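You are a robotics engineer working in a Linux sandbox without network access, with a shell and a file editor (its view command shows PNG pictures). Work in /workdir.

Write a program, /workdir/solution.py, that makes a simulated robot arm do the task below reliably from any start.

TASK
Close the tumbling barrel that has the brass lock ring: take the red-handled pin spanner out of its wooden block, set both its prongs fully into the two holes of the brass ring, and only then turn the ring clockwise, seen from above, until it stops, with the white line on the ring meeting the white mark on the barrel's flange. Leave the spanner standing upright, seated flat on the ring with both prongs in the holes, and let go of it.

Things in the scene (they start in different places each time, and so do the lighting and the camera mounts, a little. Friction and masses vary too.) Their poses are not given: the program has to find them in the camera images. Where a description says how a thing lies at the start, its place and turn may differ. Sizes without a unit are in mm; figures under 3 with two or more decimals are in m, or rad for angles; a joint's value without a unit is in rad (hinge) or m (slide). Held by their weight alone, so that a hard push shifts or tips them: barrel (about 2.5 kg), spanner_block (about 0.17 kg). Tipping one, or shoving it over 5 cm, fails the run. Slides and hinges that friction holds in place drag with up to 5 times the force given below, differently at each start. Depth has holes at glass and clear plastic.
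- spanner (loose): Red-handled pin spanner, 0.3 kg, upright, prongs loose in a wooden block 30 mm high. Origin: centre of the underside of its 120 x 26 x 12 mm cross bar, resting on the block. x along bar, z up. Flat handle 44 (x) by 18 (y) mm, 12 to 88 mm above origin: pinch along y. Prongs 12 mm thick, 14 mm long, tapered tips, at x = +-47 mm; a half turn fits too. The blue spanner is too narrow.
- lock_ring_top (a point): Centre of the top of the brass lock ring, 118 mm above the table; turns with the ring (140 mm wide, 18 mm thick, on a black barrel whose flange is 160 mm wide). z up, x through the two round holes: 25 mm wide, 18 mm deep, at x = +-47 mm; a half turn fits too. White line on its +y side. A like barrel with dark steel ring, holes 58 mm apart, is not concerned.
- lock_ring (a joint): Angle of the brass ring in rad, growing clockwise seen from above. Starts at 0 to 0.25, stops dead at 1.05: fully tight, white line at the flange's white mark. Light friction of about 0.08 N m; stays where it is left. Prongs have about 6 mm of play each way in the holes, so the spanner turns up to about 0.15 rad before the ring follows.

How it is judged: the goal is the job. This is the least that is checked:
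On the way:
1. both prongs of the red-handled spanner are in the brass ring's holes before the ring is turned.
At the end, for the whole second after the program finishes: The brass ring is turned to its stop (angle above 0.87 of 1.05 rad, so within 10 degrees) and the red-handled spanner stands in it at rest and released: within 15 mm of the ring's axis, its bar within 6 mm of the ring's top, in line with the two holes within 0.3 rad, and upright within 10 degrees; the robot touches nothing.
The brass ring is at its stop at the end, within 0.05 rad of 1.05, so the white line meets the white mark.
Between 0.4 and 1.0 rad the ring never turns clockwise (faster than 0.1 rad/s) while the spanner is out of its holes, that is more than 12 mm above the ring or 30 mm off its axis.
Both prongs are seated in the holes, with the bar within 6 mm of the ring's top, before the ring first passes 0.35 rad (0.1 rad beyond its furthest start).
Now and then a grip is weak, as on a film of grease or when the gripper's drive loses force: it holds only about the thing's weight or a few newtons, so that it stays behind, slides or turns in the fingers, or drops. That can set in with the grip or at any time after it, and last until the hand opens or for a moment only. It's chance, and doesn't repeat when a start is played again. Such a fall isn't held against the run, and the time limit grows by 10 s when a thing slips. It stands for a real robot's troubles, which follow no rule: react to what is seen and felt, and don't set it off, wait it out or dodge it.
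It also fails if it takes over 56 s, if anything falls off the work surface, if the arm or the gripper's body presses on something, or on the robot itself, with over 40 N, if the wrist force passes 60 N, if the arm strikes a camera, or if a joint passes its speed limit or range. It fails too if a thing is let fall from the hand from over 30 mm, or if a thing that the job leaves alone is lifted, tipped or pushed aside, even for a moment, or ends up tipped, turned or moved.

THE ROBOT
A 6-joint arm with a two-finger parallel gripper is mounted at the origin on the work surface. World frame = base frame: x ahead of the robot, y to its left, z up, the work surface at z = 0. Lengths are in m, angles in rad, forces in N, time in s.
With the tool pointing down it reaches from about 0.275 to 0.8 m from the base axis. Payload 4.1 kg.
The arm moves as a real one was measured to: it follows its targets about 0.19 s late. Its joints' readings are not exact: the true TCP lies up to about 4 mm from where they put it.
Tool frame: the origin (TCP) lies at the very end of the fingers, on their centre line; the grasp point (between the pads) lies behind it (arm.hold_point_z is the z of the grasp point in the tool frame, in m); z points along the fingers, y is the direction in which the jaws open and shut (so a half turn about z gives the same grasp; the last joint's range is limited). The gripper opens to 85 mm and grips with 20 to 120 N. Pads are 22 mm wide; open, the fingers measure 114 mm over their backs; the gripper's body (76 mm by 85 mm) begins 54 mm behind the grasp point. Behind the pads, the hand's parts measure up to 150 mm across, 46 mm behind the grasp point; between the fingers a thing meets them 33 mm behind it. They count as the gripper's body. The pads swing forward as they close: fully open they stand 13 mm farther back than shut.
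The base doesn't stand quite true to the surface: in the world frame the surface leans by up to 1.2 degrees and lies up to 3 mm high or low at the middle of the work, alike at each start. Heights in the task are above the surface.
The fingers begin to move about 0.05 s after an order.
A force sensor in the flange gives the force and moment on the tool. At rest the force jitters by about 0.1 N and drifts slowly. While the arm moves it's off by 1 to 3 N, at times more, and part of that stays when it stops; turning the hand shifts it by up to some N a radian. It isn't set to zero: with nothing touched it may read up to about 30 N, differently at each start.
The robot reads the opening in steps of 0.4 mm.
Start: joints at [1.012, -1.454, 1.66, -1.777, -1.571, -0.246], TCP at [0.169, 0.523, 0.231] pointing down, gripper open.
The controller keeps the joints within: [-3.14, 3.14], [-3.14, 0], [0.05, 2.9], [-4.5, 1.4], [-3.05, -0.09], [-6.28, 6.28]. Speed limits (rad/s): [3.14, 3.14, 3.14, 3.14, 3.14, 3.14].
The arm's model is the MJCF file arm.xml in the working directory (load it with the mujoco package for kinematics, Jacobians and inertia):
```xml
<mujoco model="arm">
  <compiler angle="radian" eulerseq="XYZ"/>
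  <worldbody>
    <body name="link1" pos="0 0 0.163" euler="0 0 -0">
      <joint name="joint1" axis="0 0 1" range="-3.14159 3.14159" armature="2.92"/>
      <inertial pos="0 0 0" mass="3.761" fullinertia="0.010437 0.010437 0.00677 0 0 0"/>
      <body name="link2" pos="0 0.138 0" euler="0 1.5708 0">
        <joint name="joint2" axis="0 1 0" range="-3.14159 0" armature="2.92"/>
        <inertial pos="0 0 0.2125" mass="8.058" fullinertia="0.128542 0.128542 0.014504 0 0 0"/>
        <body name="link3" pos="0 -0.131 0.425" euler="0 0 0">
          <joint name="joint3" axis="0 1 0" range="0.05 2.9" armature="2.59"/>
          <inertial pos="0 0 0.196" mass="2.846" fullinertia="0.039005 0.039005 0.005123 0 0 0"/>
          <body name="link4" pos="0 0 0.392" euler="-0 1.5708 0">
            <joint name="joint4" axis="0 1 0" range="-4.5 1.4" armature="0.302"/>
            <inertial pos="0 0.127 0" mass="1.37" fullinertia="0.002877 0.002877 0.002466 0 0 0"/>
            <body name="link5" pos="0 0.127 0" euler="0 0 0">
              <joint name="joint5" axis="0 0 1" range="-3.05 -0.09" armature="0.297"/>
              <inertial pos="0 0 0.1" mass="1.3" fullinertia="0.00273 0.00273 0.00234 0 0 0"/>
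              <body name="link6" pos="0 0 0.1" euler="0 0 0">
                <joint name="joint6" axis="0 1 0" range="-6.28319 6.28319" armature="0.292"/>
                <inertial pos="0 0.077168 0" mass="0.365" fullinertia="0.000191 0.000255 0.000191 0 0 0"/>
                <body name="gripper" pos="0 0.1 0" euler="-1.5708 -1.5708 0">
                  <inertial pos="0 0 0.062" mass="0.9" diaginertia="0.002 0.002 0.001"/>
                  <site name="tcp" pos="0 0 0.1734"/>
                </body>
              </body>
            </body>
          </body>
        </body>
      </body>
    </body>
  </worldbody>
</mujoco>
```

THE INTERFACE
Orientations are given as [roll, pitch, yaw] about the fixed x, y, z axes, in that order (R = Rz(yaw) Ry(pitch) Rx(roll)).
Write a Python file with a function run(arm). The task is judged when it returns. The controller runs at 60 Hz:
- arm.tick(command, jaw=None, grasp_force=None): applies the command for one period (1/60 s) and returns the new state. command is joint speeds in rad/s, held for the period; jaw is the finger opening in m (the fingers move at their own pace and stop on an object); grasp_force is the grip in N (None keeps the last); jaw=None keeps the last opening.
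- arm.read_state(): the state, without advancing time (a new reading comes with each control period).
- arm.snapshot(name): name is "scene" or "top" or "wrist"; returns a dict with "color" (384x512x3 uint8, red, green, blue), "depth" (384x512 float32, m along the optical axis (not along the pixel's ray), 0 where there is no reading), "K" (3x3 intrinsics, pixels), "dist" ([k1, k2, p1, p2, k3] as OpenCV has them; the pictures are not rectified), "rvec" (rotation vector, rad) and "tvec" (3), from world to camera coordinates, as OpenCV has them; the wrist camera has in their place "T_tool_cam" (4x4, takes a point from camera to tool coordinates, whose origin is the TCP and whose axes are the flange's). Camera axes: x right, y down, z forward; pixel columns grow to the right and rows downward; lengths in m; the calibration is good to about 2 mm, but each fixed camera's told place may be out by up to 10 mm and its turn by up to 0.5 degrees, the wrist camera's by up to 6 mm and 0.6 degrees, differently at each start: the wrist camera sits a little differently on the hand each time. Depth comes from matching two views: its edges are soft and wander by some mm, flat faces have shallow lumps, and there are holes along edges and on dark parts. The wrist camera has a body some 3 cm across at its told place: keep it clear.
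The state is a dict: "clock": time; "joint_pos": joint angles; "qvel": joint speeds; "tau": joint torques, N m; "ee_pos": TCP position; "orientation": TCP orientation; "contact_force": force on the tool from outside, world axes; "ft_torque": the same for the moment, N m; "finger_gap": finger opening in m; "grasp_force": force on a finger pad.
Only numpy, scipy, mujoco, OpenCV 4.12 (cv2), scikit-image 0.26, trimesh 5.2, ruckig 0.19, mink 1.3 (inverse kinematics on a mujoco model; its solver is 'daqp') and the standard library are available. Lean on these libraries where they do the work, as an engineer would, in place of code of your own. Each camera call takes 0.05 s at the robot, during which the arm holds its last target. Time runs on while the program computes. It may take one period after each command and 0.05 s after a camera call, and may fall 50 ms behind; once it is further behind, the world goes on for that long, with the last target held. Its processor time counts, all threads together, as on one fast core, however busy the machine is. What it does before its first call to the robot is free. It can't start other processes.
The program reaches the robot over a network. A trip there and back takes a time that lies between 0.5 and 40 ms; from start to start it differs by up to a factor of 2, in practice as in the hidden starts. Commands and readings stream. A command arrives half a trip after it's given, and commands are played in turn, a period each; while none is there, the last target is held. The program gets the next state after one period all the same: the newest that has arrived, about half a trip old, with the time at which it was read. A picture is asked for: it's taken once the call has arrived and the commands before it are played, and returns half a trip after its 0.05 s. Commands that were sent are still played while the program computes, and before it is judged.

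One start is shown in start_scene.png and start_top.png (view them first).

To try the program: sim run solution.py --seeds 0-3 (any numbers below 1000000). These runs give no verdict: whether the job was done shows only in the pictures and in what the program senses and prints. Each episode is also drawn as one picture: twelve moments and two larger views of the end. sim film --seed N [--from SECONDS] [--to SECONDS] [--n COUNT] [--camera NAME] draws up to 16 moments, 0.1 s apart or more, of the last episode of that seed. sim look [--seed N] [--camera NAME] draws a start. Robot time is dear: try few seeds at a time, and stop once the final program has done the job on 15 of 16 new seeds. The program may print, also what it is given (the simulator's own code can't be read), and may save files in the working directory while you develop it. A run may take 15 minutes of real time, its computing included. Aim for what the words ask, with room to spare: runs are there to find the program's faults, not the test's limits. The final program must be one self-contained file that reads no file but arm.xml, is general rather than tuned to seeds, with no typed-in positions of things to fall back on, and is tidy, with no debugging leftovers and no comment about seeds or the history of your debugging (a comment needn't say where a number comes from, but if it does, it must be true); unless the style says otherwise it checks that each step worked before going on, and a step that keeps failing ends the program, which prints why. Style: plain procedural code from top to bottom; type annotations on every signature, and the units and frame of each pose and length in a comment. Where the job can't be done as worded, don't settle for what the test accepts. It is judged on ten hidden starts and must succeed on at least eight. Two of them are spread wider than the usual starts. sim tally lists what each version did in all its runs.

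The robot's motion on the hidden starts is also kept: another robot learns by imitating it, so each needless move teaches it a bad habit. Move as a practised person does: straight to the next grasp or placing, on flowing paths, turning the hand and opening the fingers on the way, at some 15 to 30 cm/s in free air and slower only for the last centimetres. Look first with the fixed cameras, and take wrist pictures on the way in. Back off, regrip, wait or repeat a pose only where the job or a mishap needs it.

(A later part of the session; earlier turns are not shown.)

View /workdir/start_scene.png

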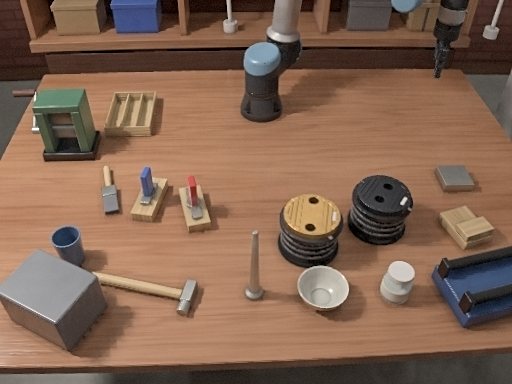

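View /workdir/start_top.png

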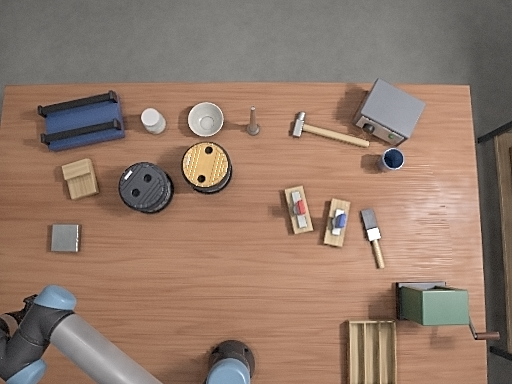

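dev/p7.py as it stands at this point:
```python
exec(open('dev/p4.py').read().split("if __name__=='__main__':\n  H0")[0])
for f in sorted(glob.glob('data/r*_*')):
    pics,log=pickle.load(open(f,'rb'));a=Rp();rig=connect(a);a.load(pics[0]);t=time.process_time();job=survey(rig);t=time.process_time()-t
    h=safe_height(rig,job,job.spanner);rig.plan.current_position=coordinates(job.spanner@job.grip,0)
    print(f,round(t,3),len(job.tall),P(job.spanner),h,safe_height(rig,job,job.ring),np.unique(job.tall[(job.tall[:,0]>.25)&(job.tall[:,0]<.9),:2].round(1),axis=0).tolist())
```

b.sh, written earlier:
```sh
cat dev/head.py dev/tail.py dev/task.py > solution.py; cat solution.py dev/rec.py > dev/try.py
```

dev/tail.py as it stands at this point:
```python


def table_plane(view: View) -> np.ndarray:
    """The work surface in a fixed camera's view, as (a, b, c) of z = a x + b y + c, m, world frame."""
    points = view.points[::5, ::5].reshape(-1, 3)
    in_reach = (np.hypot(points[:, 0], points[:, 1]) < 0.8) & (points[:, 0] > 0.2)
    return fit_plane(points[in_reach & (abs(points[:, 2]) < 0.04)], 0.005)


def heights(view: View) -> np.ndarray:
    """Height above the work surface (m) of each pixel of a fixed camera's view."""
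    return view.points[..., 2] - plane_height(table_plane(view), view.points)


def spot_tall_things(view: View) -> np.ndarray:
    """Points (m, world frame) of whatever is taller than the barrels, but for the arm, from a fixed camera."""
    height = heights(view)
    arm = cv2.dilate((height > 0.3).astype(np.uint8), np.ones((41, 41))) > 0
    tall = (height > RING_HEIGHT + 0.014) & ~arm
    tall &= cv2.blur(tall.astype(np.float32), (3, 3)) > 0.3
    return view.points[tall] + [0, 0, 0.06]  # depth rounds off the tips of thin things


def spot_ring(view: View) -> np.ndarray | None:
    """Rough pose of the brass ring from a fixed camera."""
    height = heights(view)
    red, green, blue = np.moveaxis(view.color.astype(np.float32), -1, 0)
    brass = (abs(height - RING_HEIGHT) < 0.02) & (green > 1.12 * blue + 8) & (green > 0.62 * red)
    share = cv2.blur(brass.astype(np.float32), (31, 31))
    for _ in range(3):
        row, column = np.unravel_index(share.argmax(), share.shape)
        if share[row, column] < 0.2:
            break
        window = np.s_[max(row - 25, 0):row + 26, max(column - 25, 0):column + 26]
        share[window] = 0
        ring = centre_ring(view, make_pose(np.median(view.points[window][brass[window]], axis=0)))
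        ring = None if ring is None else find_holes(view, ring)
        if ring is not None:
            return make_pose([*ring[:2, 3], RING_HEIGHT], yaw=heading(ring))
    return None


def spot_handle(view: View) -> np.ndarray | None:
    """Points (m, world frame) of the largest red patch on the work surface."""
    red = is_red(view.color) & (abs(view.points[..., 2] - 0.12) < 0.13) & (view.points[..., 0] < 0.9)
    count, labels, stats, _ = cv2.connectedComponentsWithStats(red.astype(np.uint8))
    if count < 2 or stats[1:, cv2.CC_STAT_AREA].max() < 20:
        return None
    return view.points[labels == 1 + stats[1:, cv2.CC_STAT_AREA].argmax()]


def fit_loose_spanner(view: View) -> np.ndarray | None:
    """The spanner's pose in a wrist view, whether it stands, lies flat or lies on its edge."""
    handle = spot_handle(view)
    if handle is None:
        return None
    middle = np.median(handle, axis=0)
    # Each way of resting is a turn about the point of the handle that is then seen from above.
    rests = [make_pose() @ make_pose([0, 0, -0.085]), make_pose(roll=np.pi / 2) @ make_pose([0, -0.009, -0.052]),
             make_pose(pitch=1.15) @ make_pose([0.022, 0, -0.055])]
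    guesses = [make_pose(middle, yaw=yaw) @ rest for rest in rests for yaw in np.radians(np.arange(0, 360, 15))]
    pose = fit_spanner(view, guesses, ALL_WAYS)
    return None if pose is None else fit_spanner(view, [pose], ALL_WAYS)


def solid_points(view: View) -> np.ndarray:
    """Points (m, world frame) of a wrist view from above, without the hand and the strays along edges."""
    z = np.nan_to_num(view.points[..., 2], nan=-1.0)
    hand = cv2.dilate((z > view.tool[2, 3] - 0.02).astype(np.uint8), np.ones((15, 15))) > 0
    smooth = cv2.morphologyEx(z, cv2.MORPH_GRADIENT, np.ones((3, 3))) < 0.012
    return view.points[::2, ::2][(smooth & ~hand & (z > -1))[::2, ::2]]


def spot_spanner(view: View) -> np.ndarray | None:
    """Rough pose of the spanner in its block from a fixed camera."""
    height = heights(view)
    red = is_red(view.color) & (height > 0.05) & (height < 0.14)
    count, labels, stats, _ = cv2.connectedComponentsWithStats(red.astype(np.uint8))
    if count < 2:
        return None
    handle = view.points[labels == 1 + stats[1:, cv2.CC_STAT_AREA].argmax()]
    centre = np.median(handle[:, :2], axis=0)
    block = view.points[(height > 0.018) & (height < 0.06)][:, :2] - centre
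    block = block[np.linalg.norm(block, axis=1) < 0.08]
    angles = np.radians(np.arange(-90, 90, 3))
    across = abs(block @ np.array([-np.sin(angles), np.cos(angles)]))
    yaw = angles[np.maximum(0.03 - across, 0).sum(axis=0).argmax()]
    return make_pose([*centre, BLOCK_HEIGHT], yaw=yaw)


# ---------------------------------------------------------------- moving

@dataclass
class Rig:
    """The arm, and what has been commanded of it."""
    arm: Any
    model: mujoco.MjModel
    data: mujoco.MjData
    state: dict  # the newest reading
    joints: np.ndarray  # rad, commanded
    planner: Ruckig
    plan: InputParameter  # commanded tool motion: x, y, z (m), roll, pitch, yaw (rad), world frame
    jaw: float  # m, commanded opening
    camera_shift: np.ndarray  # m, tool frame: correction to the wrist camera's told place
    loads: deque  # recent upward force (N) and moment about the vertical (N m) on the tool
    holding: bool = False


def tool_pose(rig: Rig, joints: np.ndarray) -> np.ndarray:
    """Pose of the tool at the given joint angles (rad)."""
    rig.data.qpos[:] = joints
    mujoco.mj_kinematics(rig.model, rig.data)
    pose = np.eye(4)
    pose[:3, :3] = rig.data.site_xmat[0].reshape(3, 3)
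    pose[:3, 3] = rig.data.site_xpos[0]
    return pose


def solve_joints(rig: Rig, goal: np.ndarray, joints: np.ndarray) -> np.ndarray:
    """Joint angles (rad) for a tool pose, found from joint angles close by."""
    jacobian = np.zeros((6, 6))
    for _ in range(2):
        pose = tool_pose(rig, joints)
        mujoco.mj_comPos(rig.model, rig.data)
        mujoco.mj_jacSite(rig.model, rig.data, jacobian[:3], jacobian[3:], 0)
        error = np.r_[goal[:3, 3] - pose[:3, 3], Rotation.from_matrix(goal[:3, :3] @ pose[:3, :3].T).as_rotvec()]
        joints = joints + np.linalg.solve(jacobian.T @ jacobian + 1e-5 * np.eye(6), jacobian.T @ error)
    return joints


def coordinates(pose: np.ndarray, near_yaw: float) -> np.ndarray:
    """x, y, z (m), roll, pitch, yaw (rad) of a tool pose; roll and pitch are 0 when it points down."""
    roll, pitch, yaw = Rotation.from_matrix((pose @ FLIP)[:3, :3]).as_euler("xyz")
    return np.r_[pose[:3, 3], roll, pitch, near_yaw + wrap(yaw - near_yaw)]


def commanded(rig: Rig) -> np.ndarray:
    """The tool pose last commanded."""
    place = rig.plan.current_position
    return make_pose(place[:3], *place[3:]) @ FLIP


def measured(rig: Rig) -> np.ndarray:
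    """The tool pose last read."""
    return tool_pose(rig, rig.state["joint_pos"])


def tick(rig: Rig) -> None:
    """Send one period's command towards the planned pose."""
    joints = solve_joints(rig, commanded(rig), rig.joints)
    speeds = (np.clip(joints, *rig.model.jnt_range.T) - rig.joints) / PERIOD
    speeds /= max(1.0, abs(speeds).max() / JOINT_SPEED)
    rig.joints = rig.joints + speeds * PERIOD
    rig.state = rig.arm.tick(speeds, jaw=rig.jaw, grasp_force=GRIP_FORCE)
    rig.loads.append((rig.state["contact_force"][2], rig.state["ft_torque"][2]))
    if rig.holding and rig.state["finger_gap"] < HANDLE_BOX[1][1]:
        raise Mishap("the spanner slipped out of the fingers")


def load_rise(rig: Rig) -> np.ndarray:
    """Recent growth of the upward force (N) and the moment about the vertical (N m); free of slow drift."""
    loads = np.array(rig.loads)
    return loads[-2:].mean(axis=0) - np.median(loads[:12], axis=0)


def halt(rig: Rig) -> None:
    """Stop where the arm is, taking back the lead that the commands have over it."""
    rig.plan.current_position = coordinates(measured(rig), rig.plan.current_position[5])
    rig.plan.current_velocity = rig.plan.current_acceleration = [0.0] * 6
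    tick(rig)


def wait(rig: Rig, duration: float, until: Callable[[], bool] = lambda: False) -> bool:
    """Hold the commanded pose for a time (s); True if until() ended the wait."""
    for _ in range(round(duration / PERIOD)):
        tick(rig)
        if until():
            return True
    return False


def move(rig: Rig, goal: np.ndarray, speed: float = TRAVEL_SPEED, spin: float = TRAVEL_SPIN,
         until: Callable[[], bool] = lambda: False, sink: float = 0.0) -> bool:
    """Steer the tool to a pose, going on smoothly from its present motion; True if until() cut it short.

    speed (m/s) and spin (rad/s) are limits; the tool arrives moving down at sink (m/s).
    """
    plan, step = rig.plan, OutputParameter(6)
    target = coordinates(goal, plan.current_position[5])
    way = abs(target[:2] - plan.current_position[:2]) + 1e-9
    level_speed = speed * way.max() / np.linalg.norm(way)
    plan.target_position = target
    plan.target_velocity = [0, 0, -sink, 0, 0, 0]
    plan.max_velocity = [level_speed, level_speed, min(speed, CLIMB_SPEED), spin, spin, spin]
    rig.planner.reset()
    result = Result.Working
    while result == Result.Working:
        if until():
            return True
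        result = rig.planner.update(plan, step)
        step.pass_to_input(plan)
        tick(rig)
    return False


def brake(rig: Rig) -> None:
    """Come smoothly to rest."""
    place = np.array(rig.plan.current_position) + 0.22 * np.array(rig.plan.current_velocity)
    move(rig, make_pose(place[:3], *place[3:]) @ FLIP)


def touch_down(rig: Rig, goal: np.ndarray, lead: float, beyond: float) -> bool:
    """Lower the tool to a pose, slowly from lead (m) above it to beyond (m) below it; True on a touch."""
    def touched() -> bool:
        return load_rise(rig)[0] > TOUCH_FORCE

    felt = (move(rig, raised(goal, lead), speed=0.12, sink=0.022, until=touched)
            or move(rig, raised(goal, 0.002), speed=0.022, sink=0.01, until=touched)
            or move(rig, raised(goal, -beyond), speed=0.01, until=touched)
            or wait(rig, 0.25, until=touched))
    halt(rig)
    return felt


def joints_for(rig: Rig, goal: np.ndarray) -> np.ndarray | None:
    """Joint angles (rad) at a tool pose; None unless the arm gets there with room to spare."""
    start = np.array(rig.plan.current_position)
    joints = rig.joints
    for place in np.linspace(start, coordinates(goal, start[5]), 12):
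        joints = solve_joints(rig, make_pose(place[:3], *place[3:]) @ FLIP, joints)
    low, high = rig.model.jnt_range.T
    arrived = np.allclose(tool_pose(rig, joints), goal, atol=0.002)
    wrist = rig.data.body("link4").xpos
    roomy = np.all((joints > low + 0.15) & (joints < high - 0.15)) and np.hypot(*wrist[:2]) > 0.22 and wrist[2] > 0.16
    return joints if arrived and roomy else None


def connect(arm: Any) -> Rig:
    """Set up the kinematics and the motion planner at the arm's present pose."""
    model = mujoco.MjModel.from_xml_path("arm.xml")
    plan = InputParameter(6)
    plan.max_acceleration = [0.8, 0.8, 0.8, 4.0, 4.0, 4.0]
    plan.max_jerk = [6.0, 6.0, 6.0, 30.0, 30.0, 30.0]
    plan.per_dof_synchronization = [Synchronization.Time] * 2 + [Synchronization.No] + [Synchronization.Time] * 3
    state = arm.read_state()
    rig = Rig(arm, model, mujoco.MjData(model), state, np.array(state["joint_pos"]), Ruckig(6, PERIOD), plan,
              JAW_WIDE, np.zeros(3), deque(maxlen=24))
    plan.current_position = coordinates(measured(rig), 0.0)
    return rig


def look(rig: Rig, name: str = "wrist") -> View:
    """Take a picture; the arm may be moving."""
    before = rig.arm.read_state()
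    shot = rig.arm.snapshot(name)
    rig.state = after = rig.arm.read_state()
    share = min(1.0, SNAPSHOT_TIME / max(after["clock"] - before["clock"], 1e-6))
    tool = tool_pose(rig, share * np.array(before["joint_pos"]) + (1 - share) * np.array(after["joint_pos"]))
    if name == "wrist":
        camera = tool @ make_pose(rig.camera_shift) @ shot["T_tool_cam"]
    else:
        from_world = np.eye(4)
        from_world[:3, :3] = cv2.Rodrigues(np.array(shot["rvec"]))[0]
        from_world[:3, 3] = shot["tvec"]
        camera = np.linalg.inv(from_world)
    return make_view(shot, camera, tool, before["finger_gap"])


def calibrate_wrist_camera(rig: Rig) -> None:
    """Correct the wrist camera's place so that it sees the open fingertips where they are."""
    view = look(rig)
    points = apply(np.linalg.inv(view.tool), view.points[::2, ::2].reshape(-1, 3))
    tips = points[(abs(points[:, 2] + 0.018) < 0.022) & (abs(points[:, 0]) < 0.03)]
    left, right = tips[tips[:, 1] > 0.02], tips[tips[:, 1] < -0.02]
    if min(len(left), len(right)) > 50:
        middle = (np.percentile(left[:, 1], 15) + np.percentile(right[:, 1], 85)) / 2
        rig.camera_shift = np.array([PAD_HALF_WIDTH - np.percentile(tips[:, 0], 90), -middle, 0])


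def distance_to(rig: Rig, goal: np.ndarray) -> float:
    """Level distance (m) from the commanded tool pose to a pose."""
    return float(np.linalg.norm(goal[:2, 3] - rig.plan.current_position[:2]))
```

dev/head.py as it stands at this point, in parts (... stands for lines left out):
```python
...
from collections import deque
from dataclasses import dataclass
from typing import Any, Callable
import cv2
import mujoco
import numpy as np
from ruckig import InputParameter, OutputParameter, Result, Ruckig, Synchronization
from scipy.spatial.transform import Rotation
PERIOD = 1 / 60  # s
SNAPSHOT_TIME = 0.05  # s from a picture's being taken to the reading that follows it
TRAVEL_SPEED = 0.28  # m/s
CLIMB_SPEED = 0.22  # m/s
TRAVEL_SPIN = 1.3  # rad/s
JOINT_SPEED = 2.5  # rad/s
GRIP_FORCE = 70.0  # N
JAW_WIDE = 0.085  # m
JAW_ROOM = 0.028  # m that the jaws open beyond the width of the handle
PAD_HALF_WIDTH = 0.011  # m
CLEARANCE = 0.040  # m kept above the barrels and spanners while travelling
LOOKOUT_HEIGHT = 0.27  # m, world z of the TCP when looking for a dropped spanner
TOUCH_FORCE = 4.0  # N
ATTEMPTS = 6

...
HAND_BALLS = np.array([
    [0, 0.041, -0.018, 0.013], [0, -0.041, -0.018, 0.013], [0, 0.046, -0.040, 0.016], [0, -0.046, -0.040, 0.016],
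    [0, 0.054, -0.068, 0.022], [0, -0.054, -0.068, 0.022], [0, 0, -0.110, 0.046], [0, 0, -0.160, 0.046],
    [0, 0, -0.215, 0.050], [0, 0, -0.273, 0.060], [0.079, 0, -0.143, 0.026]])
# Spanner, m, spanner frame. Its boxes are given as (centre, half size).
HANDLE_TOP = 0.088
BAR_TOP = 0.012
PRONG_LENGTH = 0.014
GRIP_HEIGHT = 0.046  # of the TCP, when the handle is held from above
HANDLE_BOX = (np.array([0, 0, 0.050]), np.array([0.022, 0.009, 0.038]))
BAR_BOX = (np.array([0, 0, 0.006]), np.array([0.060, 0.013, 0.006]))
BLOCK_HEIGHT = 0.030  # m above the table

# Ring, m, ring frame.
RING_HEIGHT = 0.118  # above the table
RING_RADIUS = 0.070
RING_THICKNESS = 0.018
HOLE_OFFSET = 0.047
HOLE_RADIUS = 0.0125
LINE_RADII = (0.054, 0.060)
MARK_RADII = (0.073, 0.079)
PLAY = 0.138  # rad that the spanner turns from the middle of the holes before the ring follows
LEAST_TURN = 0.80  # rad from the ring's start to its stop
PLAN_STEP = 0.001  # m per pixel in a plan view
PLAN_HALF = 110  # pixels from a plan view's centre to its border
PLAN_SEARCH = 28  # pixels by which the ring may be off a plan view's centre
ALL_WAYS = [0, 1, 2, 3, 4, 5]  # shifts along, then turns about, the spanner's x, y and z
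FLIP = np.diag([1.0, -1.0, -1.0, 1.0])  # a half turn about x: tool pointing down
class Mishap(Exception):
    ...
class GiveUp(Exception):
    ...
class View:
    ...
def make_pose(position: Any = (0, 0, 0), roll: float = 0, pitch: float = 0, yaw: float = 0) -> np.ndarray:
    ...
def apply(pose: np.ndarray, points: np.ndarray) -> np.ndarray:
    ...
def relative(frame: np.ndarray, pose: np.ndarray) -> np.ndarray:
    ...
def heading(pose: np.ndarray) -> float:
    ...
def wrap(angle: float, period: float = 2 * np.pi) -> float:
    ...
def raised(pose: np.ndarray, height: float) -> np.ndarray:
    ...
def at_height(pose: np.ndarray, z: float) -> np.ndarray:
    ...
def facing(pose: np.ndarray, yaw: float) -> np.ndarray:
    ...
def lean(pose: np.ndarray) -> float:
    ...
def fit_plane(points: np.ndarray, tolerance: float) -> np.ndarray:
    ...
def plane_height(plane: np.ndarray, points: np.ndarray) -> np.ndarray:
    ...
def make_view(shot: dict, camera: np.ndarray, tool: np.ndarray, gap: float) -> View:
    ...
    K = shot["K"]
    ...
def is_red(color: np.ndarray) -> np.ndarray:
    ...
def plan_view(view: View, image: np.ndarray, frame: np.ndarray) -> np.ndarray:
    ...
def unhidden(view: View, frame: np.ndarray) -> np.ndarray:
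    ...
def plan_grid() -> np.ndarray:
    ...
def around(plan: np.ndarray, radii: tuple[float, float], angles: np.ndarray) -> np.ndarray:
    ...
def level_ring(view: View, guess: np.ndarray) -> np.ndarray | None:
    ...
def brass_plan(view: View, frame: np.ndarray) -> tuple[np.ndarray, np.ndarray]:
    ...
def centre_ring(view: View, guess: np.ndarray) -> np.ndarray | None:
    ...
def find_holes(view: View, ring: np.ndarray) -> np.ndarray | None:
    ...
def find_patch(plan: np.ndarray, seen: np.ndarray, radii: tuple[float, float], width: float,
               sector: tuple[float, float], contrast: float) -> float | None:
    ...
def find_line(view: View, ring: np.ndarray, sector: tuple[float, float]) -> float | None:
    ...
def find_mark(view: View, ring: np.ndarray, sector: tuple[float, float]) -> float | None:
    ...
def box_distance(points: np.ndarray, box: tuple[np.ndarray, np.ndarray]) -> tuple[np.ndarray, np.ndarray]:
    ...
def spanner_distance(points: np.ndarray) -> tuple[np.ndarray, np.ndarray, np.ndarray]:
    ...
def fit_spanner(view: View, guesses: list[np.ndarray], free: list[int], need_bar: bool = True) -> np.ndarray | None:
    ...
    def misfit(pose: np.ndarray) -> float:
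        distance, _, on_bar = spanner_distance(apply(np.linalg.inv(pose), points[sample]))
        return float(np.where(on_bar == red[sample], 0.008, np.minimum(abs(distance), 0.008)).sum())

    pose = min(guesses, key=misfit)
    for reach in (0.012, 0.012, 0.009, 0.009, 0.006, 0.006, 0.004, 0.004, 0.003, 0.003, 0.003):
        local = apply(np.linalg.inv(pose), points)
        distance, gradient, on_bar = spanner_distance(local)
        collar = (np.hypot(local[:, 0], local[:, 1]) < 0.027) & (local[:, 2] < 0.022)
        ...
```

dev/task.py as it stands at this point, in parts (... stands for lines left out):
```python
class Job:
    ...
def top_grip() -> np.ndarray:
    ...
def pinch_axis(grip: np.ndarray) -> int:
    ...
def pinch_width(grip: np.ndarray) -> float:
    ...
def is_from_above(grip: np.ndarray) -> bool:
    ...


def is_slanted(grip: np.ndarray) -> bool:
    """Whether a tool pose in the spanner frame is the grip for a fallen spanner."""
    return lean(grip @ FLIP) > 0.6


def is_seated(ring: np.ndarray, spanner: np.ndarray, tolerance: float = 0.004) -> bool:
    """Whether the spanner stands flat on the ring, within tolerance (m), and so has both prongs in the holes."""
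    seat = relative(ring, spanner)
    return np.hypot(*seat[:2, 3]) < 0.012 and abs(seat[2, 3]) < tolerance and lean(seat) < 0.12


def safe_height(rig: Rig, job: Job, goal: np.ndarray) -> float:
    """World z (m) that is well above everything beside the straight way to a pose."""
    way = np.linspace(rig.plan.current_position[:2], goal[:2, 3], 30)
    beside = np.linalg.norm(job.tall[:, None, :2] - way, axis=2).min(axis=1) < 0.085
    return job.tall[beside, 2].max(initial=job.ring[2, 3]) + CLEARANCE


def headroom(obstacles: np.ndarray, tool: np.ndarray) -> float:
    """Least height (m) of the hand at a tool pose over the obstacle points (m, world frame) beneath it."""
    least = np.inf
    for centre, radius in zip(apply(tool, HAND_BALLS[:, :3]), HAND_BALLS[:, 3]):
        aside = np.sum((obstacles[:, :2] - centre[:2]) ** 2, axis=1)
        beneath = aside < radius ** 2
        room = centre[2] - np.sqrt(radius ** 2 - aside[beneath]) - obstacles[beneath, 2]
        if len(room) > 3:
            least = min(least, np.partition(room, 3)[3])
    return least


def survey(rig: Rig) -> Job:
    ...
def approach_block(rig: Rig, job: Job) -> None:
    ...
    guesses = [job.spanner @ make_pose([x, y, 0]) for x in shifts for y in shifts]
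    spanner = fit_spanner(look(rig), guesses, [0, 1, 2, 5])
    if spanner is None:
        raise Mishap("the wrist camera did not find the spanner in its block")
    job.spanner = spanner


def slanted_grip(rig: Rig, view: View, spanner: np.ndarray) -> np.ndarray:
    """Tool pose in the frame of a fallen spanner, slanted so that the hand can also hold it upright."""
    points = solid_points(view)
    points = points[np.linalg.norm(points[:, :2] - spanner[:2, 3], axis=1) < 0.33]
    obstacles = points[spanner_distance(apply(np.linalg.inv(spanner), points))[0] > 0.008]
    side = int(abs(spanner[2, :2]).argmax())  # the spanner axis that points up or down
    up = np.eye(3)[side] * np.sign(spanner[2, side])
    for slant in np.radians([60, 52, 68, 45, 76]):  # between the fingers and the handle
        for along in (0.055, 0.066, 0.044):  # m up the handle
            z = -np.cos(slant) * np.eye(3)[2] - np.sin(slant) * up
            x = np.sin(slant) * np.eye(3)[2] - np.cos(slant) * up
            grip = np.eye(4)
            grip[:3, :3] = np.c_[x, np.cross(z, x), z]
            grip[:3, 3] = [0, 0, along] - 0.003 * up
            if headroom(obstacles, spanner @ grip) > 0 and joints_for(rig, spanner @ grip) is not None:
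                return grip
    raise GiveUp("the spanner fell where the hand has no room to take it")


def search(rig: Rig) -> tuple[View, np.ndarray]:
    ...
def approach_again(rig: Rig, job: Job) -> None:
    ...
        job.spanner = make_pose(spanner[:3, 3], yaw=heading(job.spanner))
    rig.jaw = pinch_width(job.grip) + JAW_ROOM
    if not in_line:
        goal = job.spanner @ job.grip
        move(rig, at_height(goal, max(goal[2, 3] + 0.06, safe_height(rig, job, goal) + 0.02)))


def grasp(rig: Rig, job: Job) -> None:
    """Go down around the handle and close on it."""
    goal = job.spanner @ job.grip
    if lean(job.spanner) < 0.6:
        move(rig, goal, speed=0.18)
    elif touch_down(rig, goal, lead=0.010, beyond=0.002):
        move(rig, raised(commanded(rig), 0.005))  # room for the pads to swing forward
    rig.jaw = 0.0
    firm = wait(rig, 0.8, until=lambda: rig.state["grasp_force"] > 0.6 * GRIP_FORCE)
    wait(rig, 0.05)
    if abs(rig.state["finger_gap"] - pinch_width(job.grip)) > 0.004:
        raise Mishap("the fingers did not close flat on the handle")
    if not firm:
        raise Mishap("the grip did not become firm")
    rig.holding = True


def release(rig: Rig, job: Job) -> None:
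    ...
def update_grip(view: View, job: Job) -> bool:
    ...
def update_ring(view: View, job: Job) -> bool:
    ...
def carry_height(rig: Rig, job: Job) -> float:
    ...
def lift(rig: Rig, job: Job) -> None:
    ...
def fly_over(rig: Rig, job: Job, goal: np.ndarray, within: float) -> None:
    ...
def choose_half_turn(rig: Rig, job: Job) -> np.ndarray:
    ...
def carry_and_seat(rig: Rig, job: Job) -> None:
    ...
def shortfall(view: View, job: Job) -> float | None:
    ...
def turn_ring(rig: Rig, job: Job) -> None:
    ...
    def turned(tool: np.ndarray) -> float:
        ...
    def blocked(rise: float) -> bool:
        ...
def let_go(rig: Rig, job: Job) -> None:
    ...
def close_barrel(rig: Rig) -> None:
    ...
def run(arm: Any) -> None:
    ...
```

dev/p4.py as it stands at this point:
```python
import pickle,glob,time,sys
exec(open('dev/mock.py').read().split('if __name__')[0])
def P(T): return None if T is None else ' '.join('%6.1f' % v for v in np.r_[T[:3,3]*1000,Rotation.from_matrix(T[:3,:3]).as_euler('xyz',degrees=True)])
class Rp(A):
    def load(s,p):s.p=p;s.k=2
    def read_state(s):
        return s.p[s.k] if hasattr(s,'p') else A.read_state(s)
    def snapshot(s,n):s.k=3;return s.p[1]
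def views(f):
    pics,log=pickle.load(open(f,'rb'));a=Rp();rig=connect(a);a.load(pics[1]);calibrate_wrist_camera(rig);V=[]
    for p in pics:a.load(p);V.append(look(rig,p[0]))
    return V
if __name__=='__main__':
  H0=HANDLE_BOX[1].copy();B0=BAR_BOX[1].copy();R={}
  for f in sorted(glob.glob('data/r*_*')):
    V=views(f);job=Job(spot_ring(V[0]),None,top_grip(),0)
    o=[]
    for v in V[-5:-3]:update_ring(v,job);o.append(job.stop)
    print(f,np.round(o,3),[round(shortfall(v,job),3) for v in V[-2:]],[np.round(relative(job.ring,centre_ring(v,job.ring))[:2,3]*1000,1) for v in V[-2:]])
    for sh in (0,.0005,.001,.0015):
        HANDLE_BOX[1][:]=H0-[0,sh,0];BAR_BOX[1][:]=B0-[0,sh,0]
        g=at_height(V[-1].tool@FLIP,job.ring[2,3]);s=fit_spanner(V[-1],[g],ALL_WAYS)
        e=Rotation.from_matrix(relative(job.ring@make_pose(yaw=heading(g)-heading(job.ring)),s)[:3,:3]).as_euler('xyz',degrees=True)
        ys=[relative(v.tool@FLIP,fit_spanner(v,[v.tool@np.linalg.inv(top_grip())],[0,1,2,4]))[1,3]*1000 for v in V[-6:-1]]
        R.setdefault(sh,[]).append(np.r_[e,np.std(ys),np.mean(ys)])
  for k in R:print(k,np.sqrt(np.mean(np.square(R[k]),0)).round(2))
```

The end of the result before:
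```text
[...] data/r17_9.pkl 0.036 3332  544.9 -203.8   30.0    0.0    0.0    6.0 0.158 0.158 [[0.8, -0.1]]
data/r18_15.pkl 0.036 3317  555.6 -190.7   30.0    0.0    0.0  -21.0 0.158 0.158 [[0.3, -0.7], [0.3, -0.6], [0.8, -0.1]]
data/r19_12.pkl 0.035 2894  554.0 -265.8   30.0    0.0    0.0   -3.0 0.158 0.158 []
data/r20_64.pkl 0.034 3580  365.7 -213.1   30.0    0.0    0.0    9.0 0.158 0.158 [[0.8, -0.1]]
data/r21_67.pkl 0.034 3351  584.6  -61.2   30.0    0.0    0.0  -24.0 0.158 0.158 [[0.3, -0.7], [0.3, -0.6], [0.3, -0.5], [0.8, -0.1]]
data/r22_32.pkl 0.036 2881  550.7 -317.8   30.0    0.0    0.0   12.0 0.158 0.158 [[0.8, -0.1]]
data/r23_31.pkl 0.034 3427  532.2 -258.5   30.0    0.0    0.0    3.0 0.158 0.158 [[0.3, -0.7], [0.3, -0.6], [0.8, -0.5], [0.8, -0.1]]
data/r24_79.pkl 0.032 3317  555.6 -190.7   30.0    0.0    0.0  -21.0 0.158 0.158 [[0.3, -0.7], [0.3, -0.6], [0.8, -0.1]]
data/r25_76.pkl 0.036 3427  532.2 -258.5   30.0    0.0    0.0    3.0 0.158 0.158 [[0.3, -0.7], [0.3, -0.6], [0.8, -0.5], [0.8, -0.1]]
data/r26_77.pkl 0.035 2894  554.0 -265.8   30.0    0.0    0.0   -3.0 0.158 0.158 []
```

```bash
cd /workdir; python - <<'E'
def sub(f,a,b):
    s=open(f).read(); assert a in s,a; open(f,'w').write(s.replace(a,b))
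sub('dev/tail.py','''    arm = cv2.dilate((height > 0.3).astype(np.uint8), np.ones((41, 41))) > 0
    tall = (height > RING_HEIGHT + 0.014) & ~arm
''','''    arm = cv2.dilate(cv2.erode((height > 0.3).astype(np.uint8), np.ones((3, 3))), np.ones((41, 41))) > 0
    tall = (height > RING_HEIGHT + 0.014) & ~arm & (np.hypot(view.points[..., 0], view.points[..., 1]) < 0.9)
''')
E
sh dev/b.sh; OPENBLAS_NUM_THREADS=1 python dev/p7.py | cut -c1-140; cat dev/try.py dev/inj_drop.py > dev/try_drop.py; sim run dev/try_drop.py --seeds 2,6,10
```

```text
data/r12_38.pkl 0.045 3351  465.5 -219.1   30.0    0.0    0.0  -36.0 0.158 0.158 [[0.3, -0.7], [0.3, -0.6], [0.8, -0.1]]
data/r13_94.pkl 0.04 3128  481.3 -359.2   30.0    0.0    0.0  -24.0 0.158 0.158 [[0.8, -0.1]]
data/r14_79.pkl 0.042 3390  603.8 -109.5   30.0    0.0    0.0   -3.0 0.158 0.158 [[0.8, -0.1]]
data/r15_23.pkl 0.039 3107  475.6  -65.6   30.0    0.0    0.0   33.0 0.158 0.158 [[0.3, -0.7], [0.3, -0.6], [0.8, -0.1]]
data/r16_14.pkl 0.044 3045  638.0 -202.0   30.0    0.0    0.0  -24.0 0.158 0.158 [[0.3, -0.6], [0.3, -0.5], [0.8, -0.1]]
data/r17_9.pkl 0.049 3332  544.9 -203.8   30.0    0.0    0.0    6.0 0.158 0.158 [[0.8, -0.1]]
data/r18_15.pkl 0.038 3317  555.6 -190.7   30.0    0.0    0.0  -21.0 0.158 0.158 [[0.3, -0.7], [0.3, -0.6], [0.8, -0.1]]
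data/r19_12.pkl 0.036 2894  554.0 -265.8   30.0    0.0    0.0   -3.0 0.158 0.158 []
data/r20_64.pkl 0.037 3606  365.7 -213.1   30.0    0.0    0.0    9.0 0.158 0.158 [[0.8, -0.1]]
data/r21_67.pkl 0.039 3351  584.6  -61.2   30.0    0.0    0.0  -24.0 0.158 0.158 [[0.3, -0.7], [0.3, -0.6], [0.3, -0.5], [0.8, -0.1]]
data/r22_32.pkl 0.036 2881  550.7 -317.8   30.0    0.0    0.0   12.0 0.158 0.158 [[0.8, -0.1]]
data/r23_31.pkl 0.038 3426  532.2 -258.5   30.0    0.0    0.0    3.0 0.158 0.158 [[0.3, -0.7], [0.3, -0.6], [0.8, -0.1]]
data/r24_79.pkl 0.038 3317  555.6 -190.7   30.0    0.0    0.0  -21.0 0.158 0.158 [[0.3, -0.7], [0.3, -0.6], [0.8, -0.1]]
data/r25_76.pkl 0.047 3426  532.2 -258.5   30.0    0.0    0.0    3.0 0.158 0.158 [[0.3, -0.7], [0.3, -0.6], [0.8, -0.1]]
data/r26_77.pkl 0.05 2894  554.0 -265.8   30.0    0.0    0.0   -3.0 0.158 0.158 []
seed 2: ran (31.12 s, 0.11 s of it while the program computed)
  peaks (forces smoothed over 0.04 s; joint_speed as a share of its limit): {'wrist_N': 10.39, 'joint_speed': 0.57}
  printed:
    inject 6.025 [ 0.54028312 -0.1801843   0.2190835 ]
    At 6.4 s the spanner slipped out of the fingers.
      loose 715.9 7.2 25.5 96.7 -5.1 -56.4
      loose 715.2 8.7 24.8 97.0 -4.4 -58.1
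      seat True -0.0 0.6 -0.9 1.0 -0.0 -0.0
    At 20.7 s the spanner is seated, but not held as turning needs.
      loose 567.8 298.1 116.0 -0.3 -0.4 -11.7
      seat True -1.0 -0.3 -0.2 0.4 0.6 -1.5
      short -0.045 False
      short -0.055 False
      seat True -0.8 -1.6 -0.2 -0.9 0.1 -55.4
    Done: the ring is at its stop and the spanner stands in it.
    data/r28_61.pkl
seed 6: ran (32.17 s, 0.07 s of it while the program computed)
  peaks (forces smoothed over 0.04 s; joint_speed as a share of its limit): {'wrist_N': 10.42, 'joint_speed': 0.66}
  printed:
    inject 6.025 [ 0.54091171 -0.19643972  0.21855863]
    At 6.4 s the spanner slipped out of the fingers.
      loose None
      loose 763.1 -121.3 32.5 98.3 -0.9 -79.0
      loose 766.9 -121.5 33.2 98.4 -1.4 -78.6
      grip True moved 6.9 0.0 -3.8 48.1 -0.0 -59.9 -90.0
      seat True 0.0 -0.3 -3.1 0.6 0.0 180.0
    At 22.6 s the spanner is seated, but not held as turning needs.
      loose 463.9 239.4 122.3 -1.1 -0.3 13.8
      seat True -1.2 5.6 -0.2 -0.8 -0.3 -179.8
      short -0.005 True
      short -0.005 True
      seat True 2.3 1.3 -0.5 0.5 0.3 122.4
    Done: the ring is at its stop and the spanner stands in it.
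    data/r29_62.pkl
seed 10: ran (17.26 s, 0.06 s of it while the program computed)
  peaks (forces smoothed over 0.04 s; joint_speed as a share of its limit): {'wrist_N': 10.26, 'joint_speed': 0.43}
  printed:
    inject 6.35 [ 0.49934424 -0.2767459   0.21889938]
    At 6.7 s the spanner slipped out of the fingers.
      loose 509.2 -201.0 19.7 66.1 5.7 163.3
      loose None
      loose 508.6 -204.3 20.9 66.7 6.2 163.1
      loose None
      loose 508.2 -204.0 21.0 66.8 5.9 162.4
    Stopped: the spanner is nowhere to be seen.
    data/r27_63.pkl
seed 2 drawn, picture: /workdir/pics/film_36_2.png
seed 6 drawn, picture: /workdir/pics/film_36_6.png
seed 10 drawn, picture: /workdir/pics/film_36_10.png
3 run
```

```bash
cd /workdir; python - <<'E'
import pickle,cv2,numpy as np
R=[]
for f,ix in(('r27_63',(-5,-4,-3,-1)),('r28_61',(-9,-7,-6,-4))):
    pics,log=pickle.load(open(f'data/{f}.pkl','rb'));pics=[p for p in pics if p[0]=='wrist'];R.append(np.hstack([pics[i][1]['color'][...,::-1] for i in ix]))
cv2.imwrite('m.png',np.vstack(R))
E
```

View /workdir/m.png

View /workdir/pics/film_36_2.png

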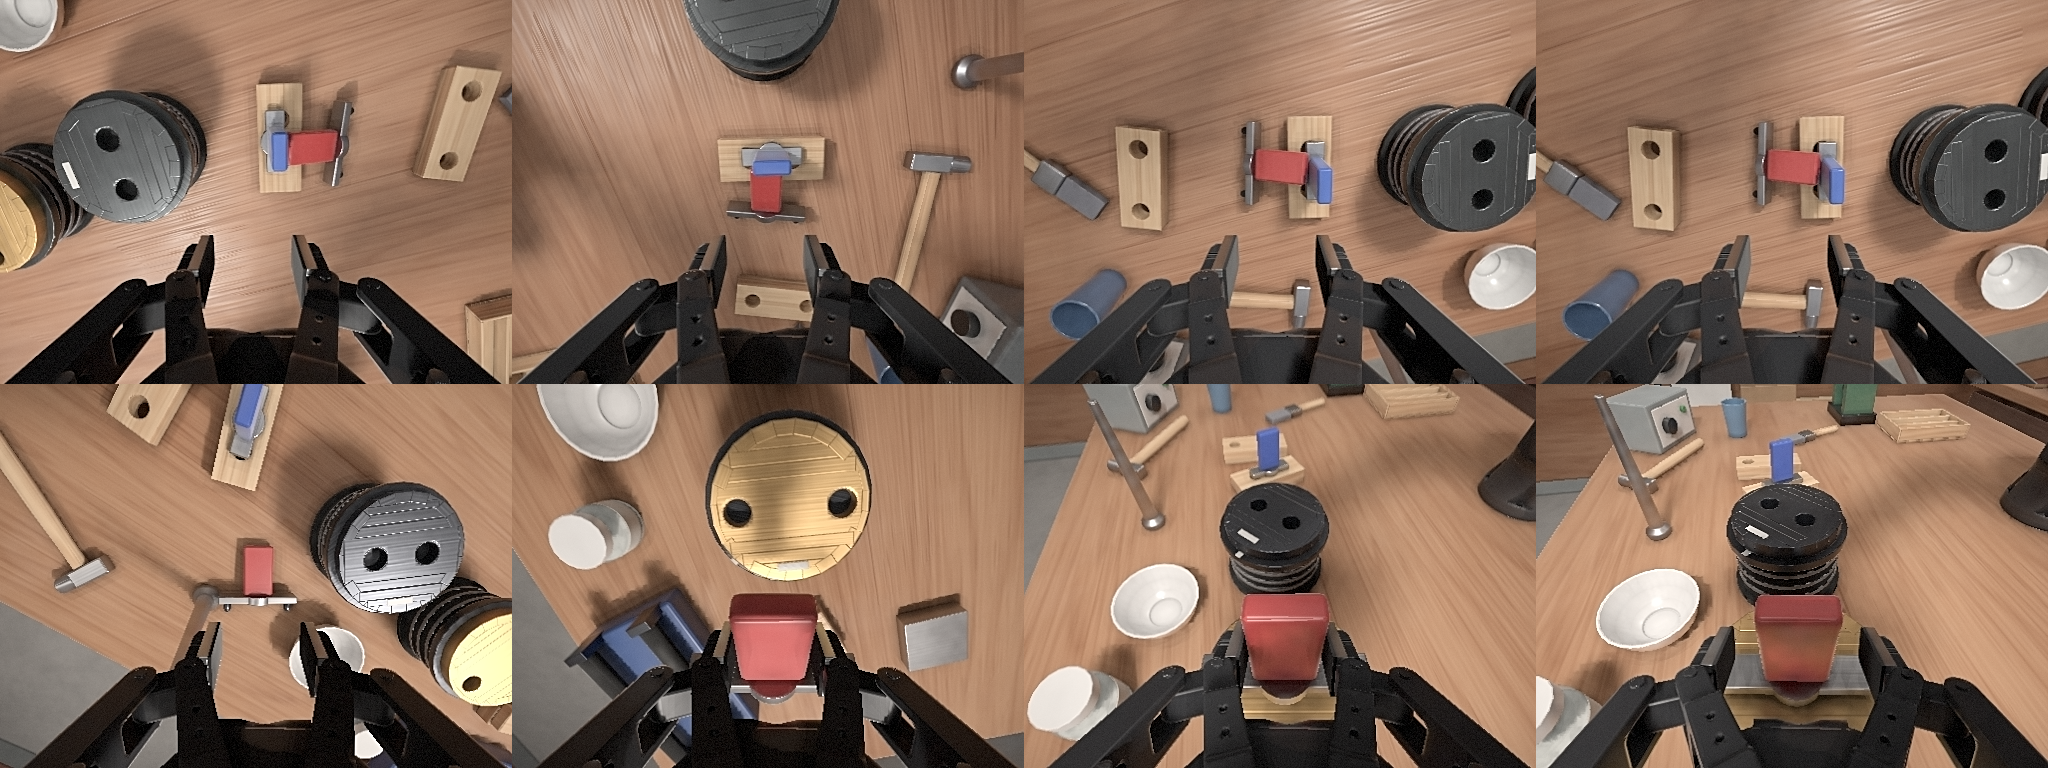

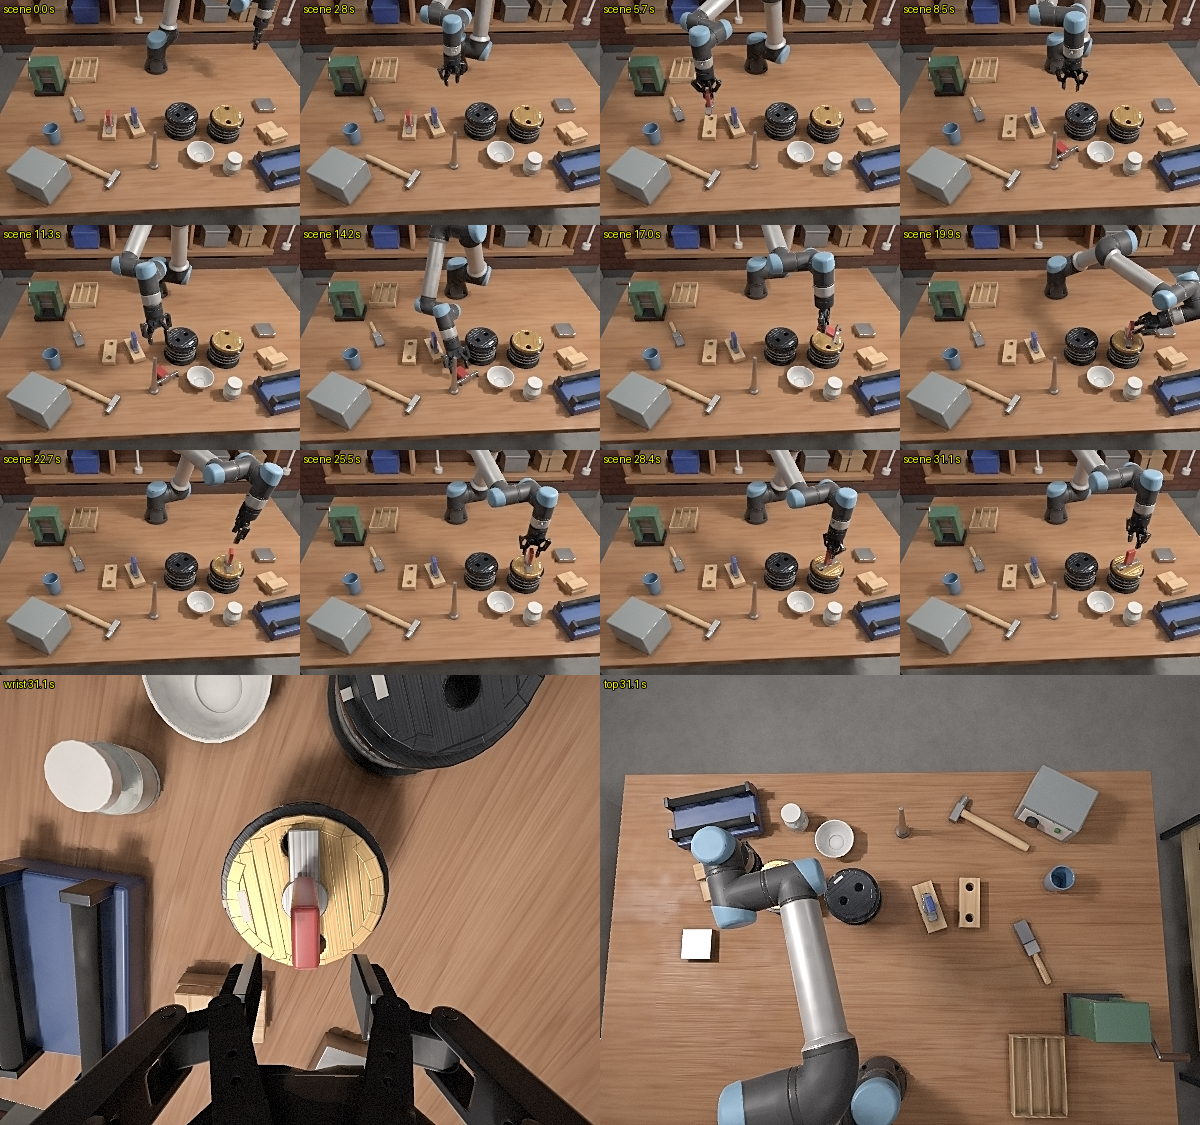

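```bash
cd /workdir; python - <<'E'
def sub(f,a,b):
    s=open(f).read(); assert a in s,a; open(f,'w').write(s.replace(a,b))
def cut(f,a,b,new):
    s=open(f).read(); i=s.index(a); j=s.index(b,i); open(f,'w').write(s[:i]+new+s[j:])
H,T,K='dev/head.py','dev/tail.py','dev/task.py'
sub(H,'BLOCK_HEIGHT =','''SPANNER_BALLS = np.array([[x, 0, z, 0.010] for x in (-0.013, 0.013) for z in (0.03, 0.055, 0.08)]
                         + [[x, 0, 0.002, 0.012] for x in (-0.05, -0.025, 0, 0.025, 0.05)])  # x, y, z, radius
BLOCK_HEIGHT =''')
cut(K,'def headroom','        aside =','''def headroom(obstacles: np.ndarray, pose: np.ndarray, balls: np.ndarray = HAND_BALLS) -> float:
    """Least height (m) of a thing's balls, at its pose, over the obstacle points (m, world frame) beneath them."""
    least = np.inf
    for centre, radius in zip(apply(pose, balls[:, :3]), balls[:, 3]):
''')
cut(K,'def slanted_grip','def grasp(','''def grip_from_axes(position: np.ndarray, x: np.ndarray, z: np.ndarray) -> np.ndarray:
    """Tool pose in the spanner frame from the TCP's position (m) and the tool's x and z axes."""
    grip = make_pose(position)
    grip[:3, :3] = np.c_[x, np.cross(z, x), z]
    return grip


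def upper_side(spanner: np.ndarray) -> np.ndarray:
    """Which of +-x and +-y (spanner frame) points up on a fallen spanner."""
    axis = int(abs(spanner[2, :2]).argmax())
    return np.eye(3)[axis] * np.sign(spanner[2, axis])


def slanted_grip(rig: Rig, spanner: np.ndarray, obstacles: np.ndarray, margin: float = 0.0) -> np.ndarray | None:
    """Tool pose in the frame of a fallen spanner, slanted so that the hand can also hold it upright.

    None unless the hand stays a margin (m) above the obstacle points (m, world frame).
    """
    up, along = upper_side(spanner), np.eye(3)[2]
    for slant in np.radians([60, 52, 68, 45, 76]):  # between the fingers and the handle
        for place in (0.055, 0.066, 0.044):  # m along the handle
            grip = grip_from_axes(place * along - 0.003 * up, np.sin(slant) * along - np.cos(slant) * up,
                                  -np.cos(slant) * along - np.sin(slant) * up)
            if headroom(obstacles, spanner @ grip) > margin and joints_for(rig, spanner @ grip) is not None:
                return grip
    return None


def plan_drawing(rig: Rig, spanner: np.ndarray, obstacles: np.ndarray) -> tuple[np.ndarray, np.ndarray]:
    """Tool poses at the start and the end of drawing a hemmed-in spanner into the open by an end of its bar."""
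    up, bar = upper_side(spanner), np.eye(3)[0]
    holds = [spanner @ grip_from_axes(end * 0.052 * bar - 0.005 * up, side * bar, -up)
             for end in (1, -1) for side in (1, -1)] if up[1] else []
    holds = [hold for hold in holds if headroom(obstacles, hold) > -0.005 and joints_for(rig, hold) is not None]
    holds.sort(key=lambda hold: abs(wrap(heading(hold) - heading(commanded(rig)))))
    for length in (0.07, 0.11, 0.15):  # m
        for angle in np.radians(np.arange(0, 360, 20)):
            way = [make_pose([done * np.cos(angle), done * np.sin(angle), 0]) for done in np.linspace(0.02, length, 7)]
            if any(headroom(obstacles, shift @ spanner, SPANNER_BALLS) < -0.008 for shift in way):
                continue
            clear = [hold for hold in holds if all(headroom(obstacles, shift @ hold) > -0.005 for shift in way)]
            flat = make_pose(spanner[:3, 3], yaw=np.arctan2(spanner[1, 2], spanner[0, 2]))
            flat[:3, :3] = flat[:3, :3] @ np.array([[0, 0, 1], [up[1], 0, 0], [0, up[1], 0]])
            if clear and slanted_grip(rig, way[-1] @ flat, obstacles, margin=0.005) is not None:
                return clear[0], raised(way[-1] @ clear[0], 0.003)
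    raise GiveUp("the spanner fell where the hand has no room to take it")


def draw_clear(rig: Rig, job: Job, spanner: np.ndarray, obstacles: np.ndarray) -> None:
    """Pinch an end of the fallen spanner's bar and draw it over the table to where its handle can be taken."""
    start, end = plan_drawing(rig, spanner, obstacles)
    rig.jaw = opening = BAR_TOP + PRONG_LENGTH + 0.02
    move(rig, at_height(start, safe_height(rig, job, start) + 0.02))
    reach_down(rig, start)
    if close_fingers(rig):
        move(rig, raised(end, commanded(rig)[2, 3] - start[2, 3]), speed=0.1)
        wait(rig, 0.2)
    rig.jaw = opening
    wait(rig, 0.3)


def search(rig: Rig) -> tuple[View, np.ndarray, np.ndarray]:
    """Look for the spanner from higher up: the last wrist view, its pose, and the points (m, world) around it."""
    here = commanded(rig)
    lookout = make_pose([*here[:2, 3], LOOKOUT_HEIGHT], yaw=heading(here)) @ FLIP
    move(rig, at_height(here, LOOKOUT_HEIGHT), until=lambda: commanded(rig)[2, 3] > LOOKOUT_HEIGHT - 0.03)
    spanner, points = None, np.empty((0, 3))
    for _ in range(5):
        move(rig, lookout)
        wait(rig, 0.15)
        view = look(rig)
        points = np.vstack([points, solid_points(view)])
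        found = fit_loose_spanner(view)
        spanner = spanner if found is None else found
        if spanner is None:
            handle = spot_handle(view)
            for name in ("scene", "top"):
                handle = spot_handle(look(rig, name)) if handle is None else handle
            place = lookout[:2, 3] if handle is None else np.median(handle[:, :2], axis=0)
            turn = np.pi / 2 if np.linalg.norm(place - lookout[:2, 3]) < 0.05 else 0.0
            lookout = make_pose([*place, LOOKOUT_HEIGHT], yaw=heading(lookout) + turn) @ FLIP
        else:  # the camera looks along a fallen handle, into the room that the slanted hand will need
            yaw = np.arctan2(spanner[1, 2], spanner[0, 2]) if has_fallen(spanner) else heading(lookout)
            lookout = make_pose([*apply(spanner, np.array([0, 0, HANDLE_TOP]))[:2], LOOKOUT_HEIGHT], yaw=yaw) @ FLIP
            if distance_to(rig, lookout) < 0.06 and abs(wrap(yaw - heading(view.tool))) < 0.5:
                return view, spanner, surroundings(points, spanner)
        if joints_for(rig, lookout) is None:
            raise GiveUp("the spanner fell out of reach")
    raise GiveUp("the spanner is nowhere to be seen")


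def approach_again(rig: Rig, job: Job) -> None:
    """After a mishap: open the hand, find the spanner, choose a grip and bring the hand above it."""
    rig.holding, rig.jaw = False, pinch_width(job.grip) + JAW_ROOM
    brake(rig)
    wait(rig, 1.0, until=lambda: rig.state["finger_gap"] > rig.jaw - 0.003)
    view = look(rig)
    spanner = fit_spanner(view, [job.spanner @ make_pose(yaw=yaw) for yaw in np.linspace(-1.5, 1.5, 11)], ALL_WAYS)
    in_line = (spanner is not None and lean(spanner) < 0.12 and lean(view.tool @ FLIP) < 0.3
               and distance_to(rig, spanner) < 0.015)
    grip = top_grip()
    if not in_line:
        view, spanner, obstacles = search(rig)
        if distance_to(rig, job.ring) < 0.15:
            update_ring(view, job)
        if has_fallen(spanner) and (grip := slanted_grip(rig, spanner, obstacles)) is None:
            draw_clear(rig, job, spanner, obstacles)
            raise Mishap("the spanner lay hemmed in and had to be drawn clear first")
    if not has_fallen(spanner):
        spanner = facing(spanner, heading(view.tool))
    job.spanner = make_pose(spanner[:3, 3], yaw=heading(spanner)) if lean(spanner) < 0.1 else spanner
    job.grip, rig.jaw = grip, pinch_width(grip) + JAW_ROOM
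    if not in_line:
        goal = job.spanner @ job.grip
        move(rig, at_height(goal, max(goal[2, 3] + 0.06, safe_height(rig, job, goal) + 0.02)))


def reach_down(rig: Rig, goal: np.ndarray) -> None:
    """Lower the open fingers to a tool pose just above the table."""
    if touch_down(rig, goal, lead=0.010, beyond=0.002):
        move(rig, raised(commanded(rig), 0.005))  # room for the pads to swing forward


def close_fingers(rig: Rig) -> bool:
    """Close the fingers; True if they hold something firmly."""
    rig.jaw = 0.0
    firm = wait(rig, 0.8, until=lambda: rig.state["grasp_force"] > 0.6 * GRIP_FORCE)
    wait(rig, 0.05)
    return firm and rig.state["finger_gap"] > EMPTY_GAP


''')
cut(K,'    if lean(job.spanner) < 0.6:\n        move(rig, goal, speed=0.18)','    rig.holding = True','''    if has_fallen(job.spanner):
        reach_down(rig, goal)
    else:
        move(rig, goal, speed=0.18)
    if not close_fingers(rig):
        raise Mishap("the grip did not become firm")
    if abs(rig.state["finger_gap"] - pinch_width(job.grip)) > 0.004:
        raise Mishap("the fingers did not close flat on the handle")
''')
sub(K,'def is_seated(','''def has_fallen(spanner: np.ndarray) -> bool:
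    """Whether the spanner at a pose lies rather than stands."""
    return lean(spanner) > 0.6


def is_seated(''')
sub(T,'def spot_spanner(','''def surroundings(points: np.ndarray, spanner: np.ndarray) -> np.ndarray:
    """Of the points (m, world frame), a thinned set of those near the spanner but not on it."""
    points = points[np.linalg.norm(points[:, :2] - spanner[:2, 3], axis=1) < 0.35]
    local = apply(np.linalg.inv(spanner), points)
    on_prongs = box_distance(local, PRONGS_BOX)[0] < 0.006
    on_collar = np.linalg.norm(local - [0, 0, BAR_TOP], axis=1) < COLLAR_RADIUS
    points = points[(spanner_distance(local)[0] > 0.008) & ~on_prongs & ~on_collar]
    cells = np.floor(points / 0.005).astype(np.int64) @ [1, 1000, 1000000]
    return points[np.unique(cells, return_index=True)[1]]


def spot_spanner(''')
sub(H,'SPANNER_BALLS =','''PRONGS_BOX = (np.array([0, 0, -0.007]), np.array([0.053, 0.006, 0.007]))
COLLAR_RADIUS = 0.028  # covers the round collar at the foot of the handle
SPANNER_BALLS =''')
sub(H,'< 0.027) & (local','< COLLAR_RADIUS) & (local')
sub(H,'JAW_ROOM =','EMPTY_GAP = 0.008  # m: fingers closer than this hold nothing\nJAW_ROOM =')
sub(T,'< HANDLE_BOX[1][1]:','< EMPTY_GAP:')
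E
sh dev/b.sh; cat > dev/p8.py <<'E'
exec(open('dev/p4.py').read().split("if __name__=='__main__':\n  H0")[0])
for f,ix in (('r22_32',(-2,-1)),('r24_79',(-2,-1)),('r27_63',(-5,-4)),('r25_76',(-8,-7))):
    f=f'data/{f}.pkl';V=views(f);pics,log=pickle.load(open(f,'rb'));w=[i for i,p in enumerate(pics) if p[0]=='wrist']
    vs=[V[w[i]] for i in ix];sp=[s for s in map(fit_loose_spanner,vs) if s is not None][-1]
    a=A();a.q=pics[w[ix[1]]][3]['joint_pos'];rig=connect(a);t=time.process_time()
    ob=surroundings(np.vstack([solid_points(v) for v in vs]),sp)
    print(f,P(sp),len(ob),slanted_grip(rig,sp,ob) is not None)
    try:s,e=plan_drawing(rig,sp,ob);print('  ',P(s@FLIP),'->',P(e@FLIP))
    except GiveUp as g:print(g)
    print(time.process_time()-t)
E
OPENBLAS_NUM_THREADS=1 python dev/p8.py
```

```text
data/r22_32.pkl  562.6 -142.6   21.0   66.6   -6.1 -156.5 14907 True
    514.0 -161.6   21.9   23.4    6.1   23.5 ->  501.8 -230.5   24.9   23.4    6.1   23.5
1.0174060169999999
data/r24_79.pkl  503.6   60.0   22.2   91.1   -6.2  168.8 16533 False
    553.8   50.0   11.6    1.1   -6.2  168.8 ->  623.8   50.0   14.6    1.1   -6.2  168.8
0.261745911
data/r27_63.pkl  509.2 -201.0   19.8   66.1    5.7  163.3 17605 True
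    460.7 -184.4   10.1  -23.9    5.7  163.3 ->  390.7 -184.4   13.1  -23.9    5.7  163.3
1.1383188989999997
data/r25_76.pkl  715.2    8.7   24.8   97.0   -4.4  -58.1 16818 True
    688.6   52.7   15.9    7.0   -4.4  -58.1 ->  838.6   52.7   18.9    7.0   -4.4  -58.1
1.3324975149999996
```

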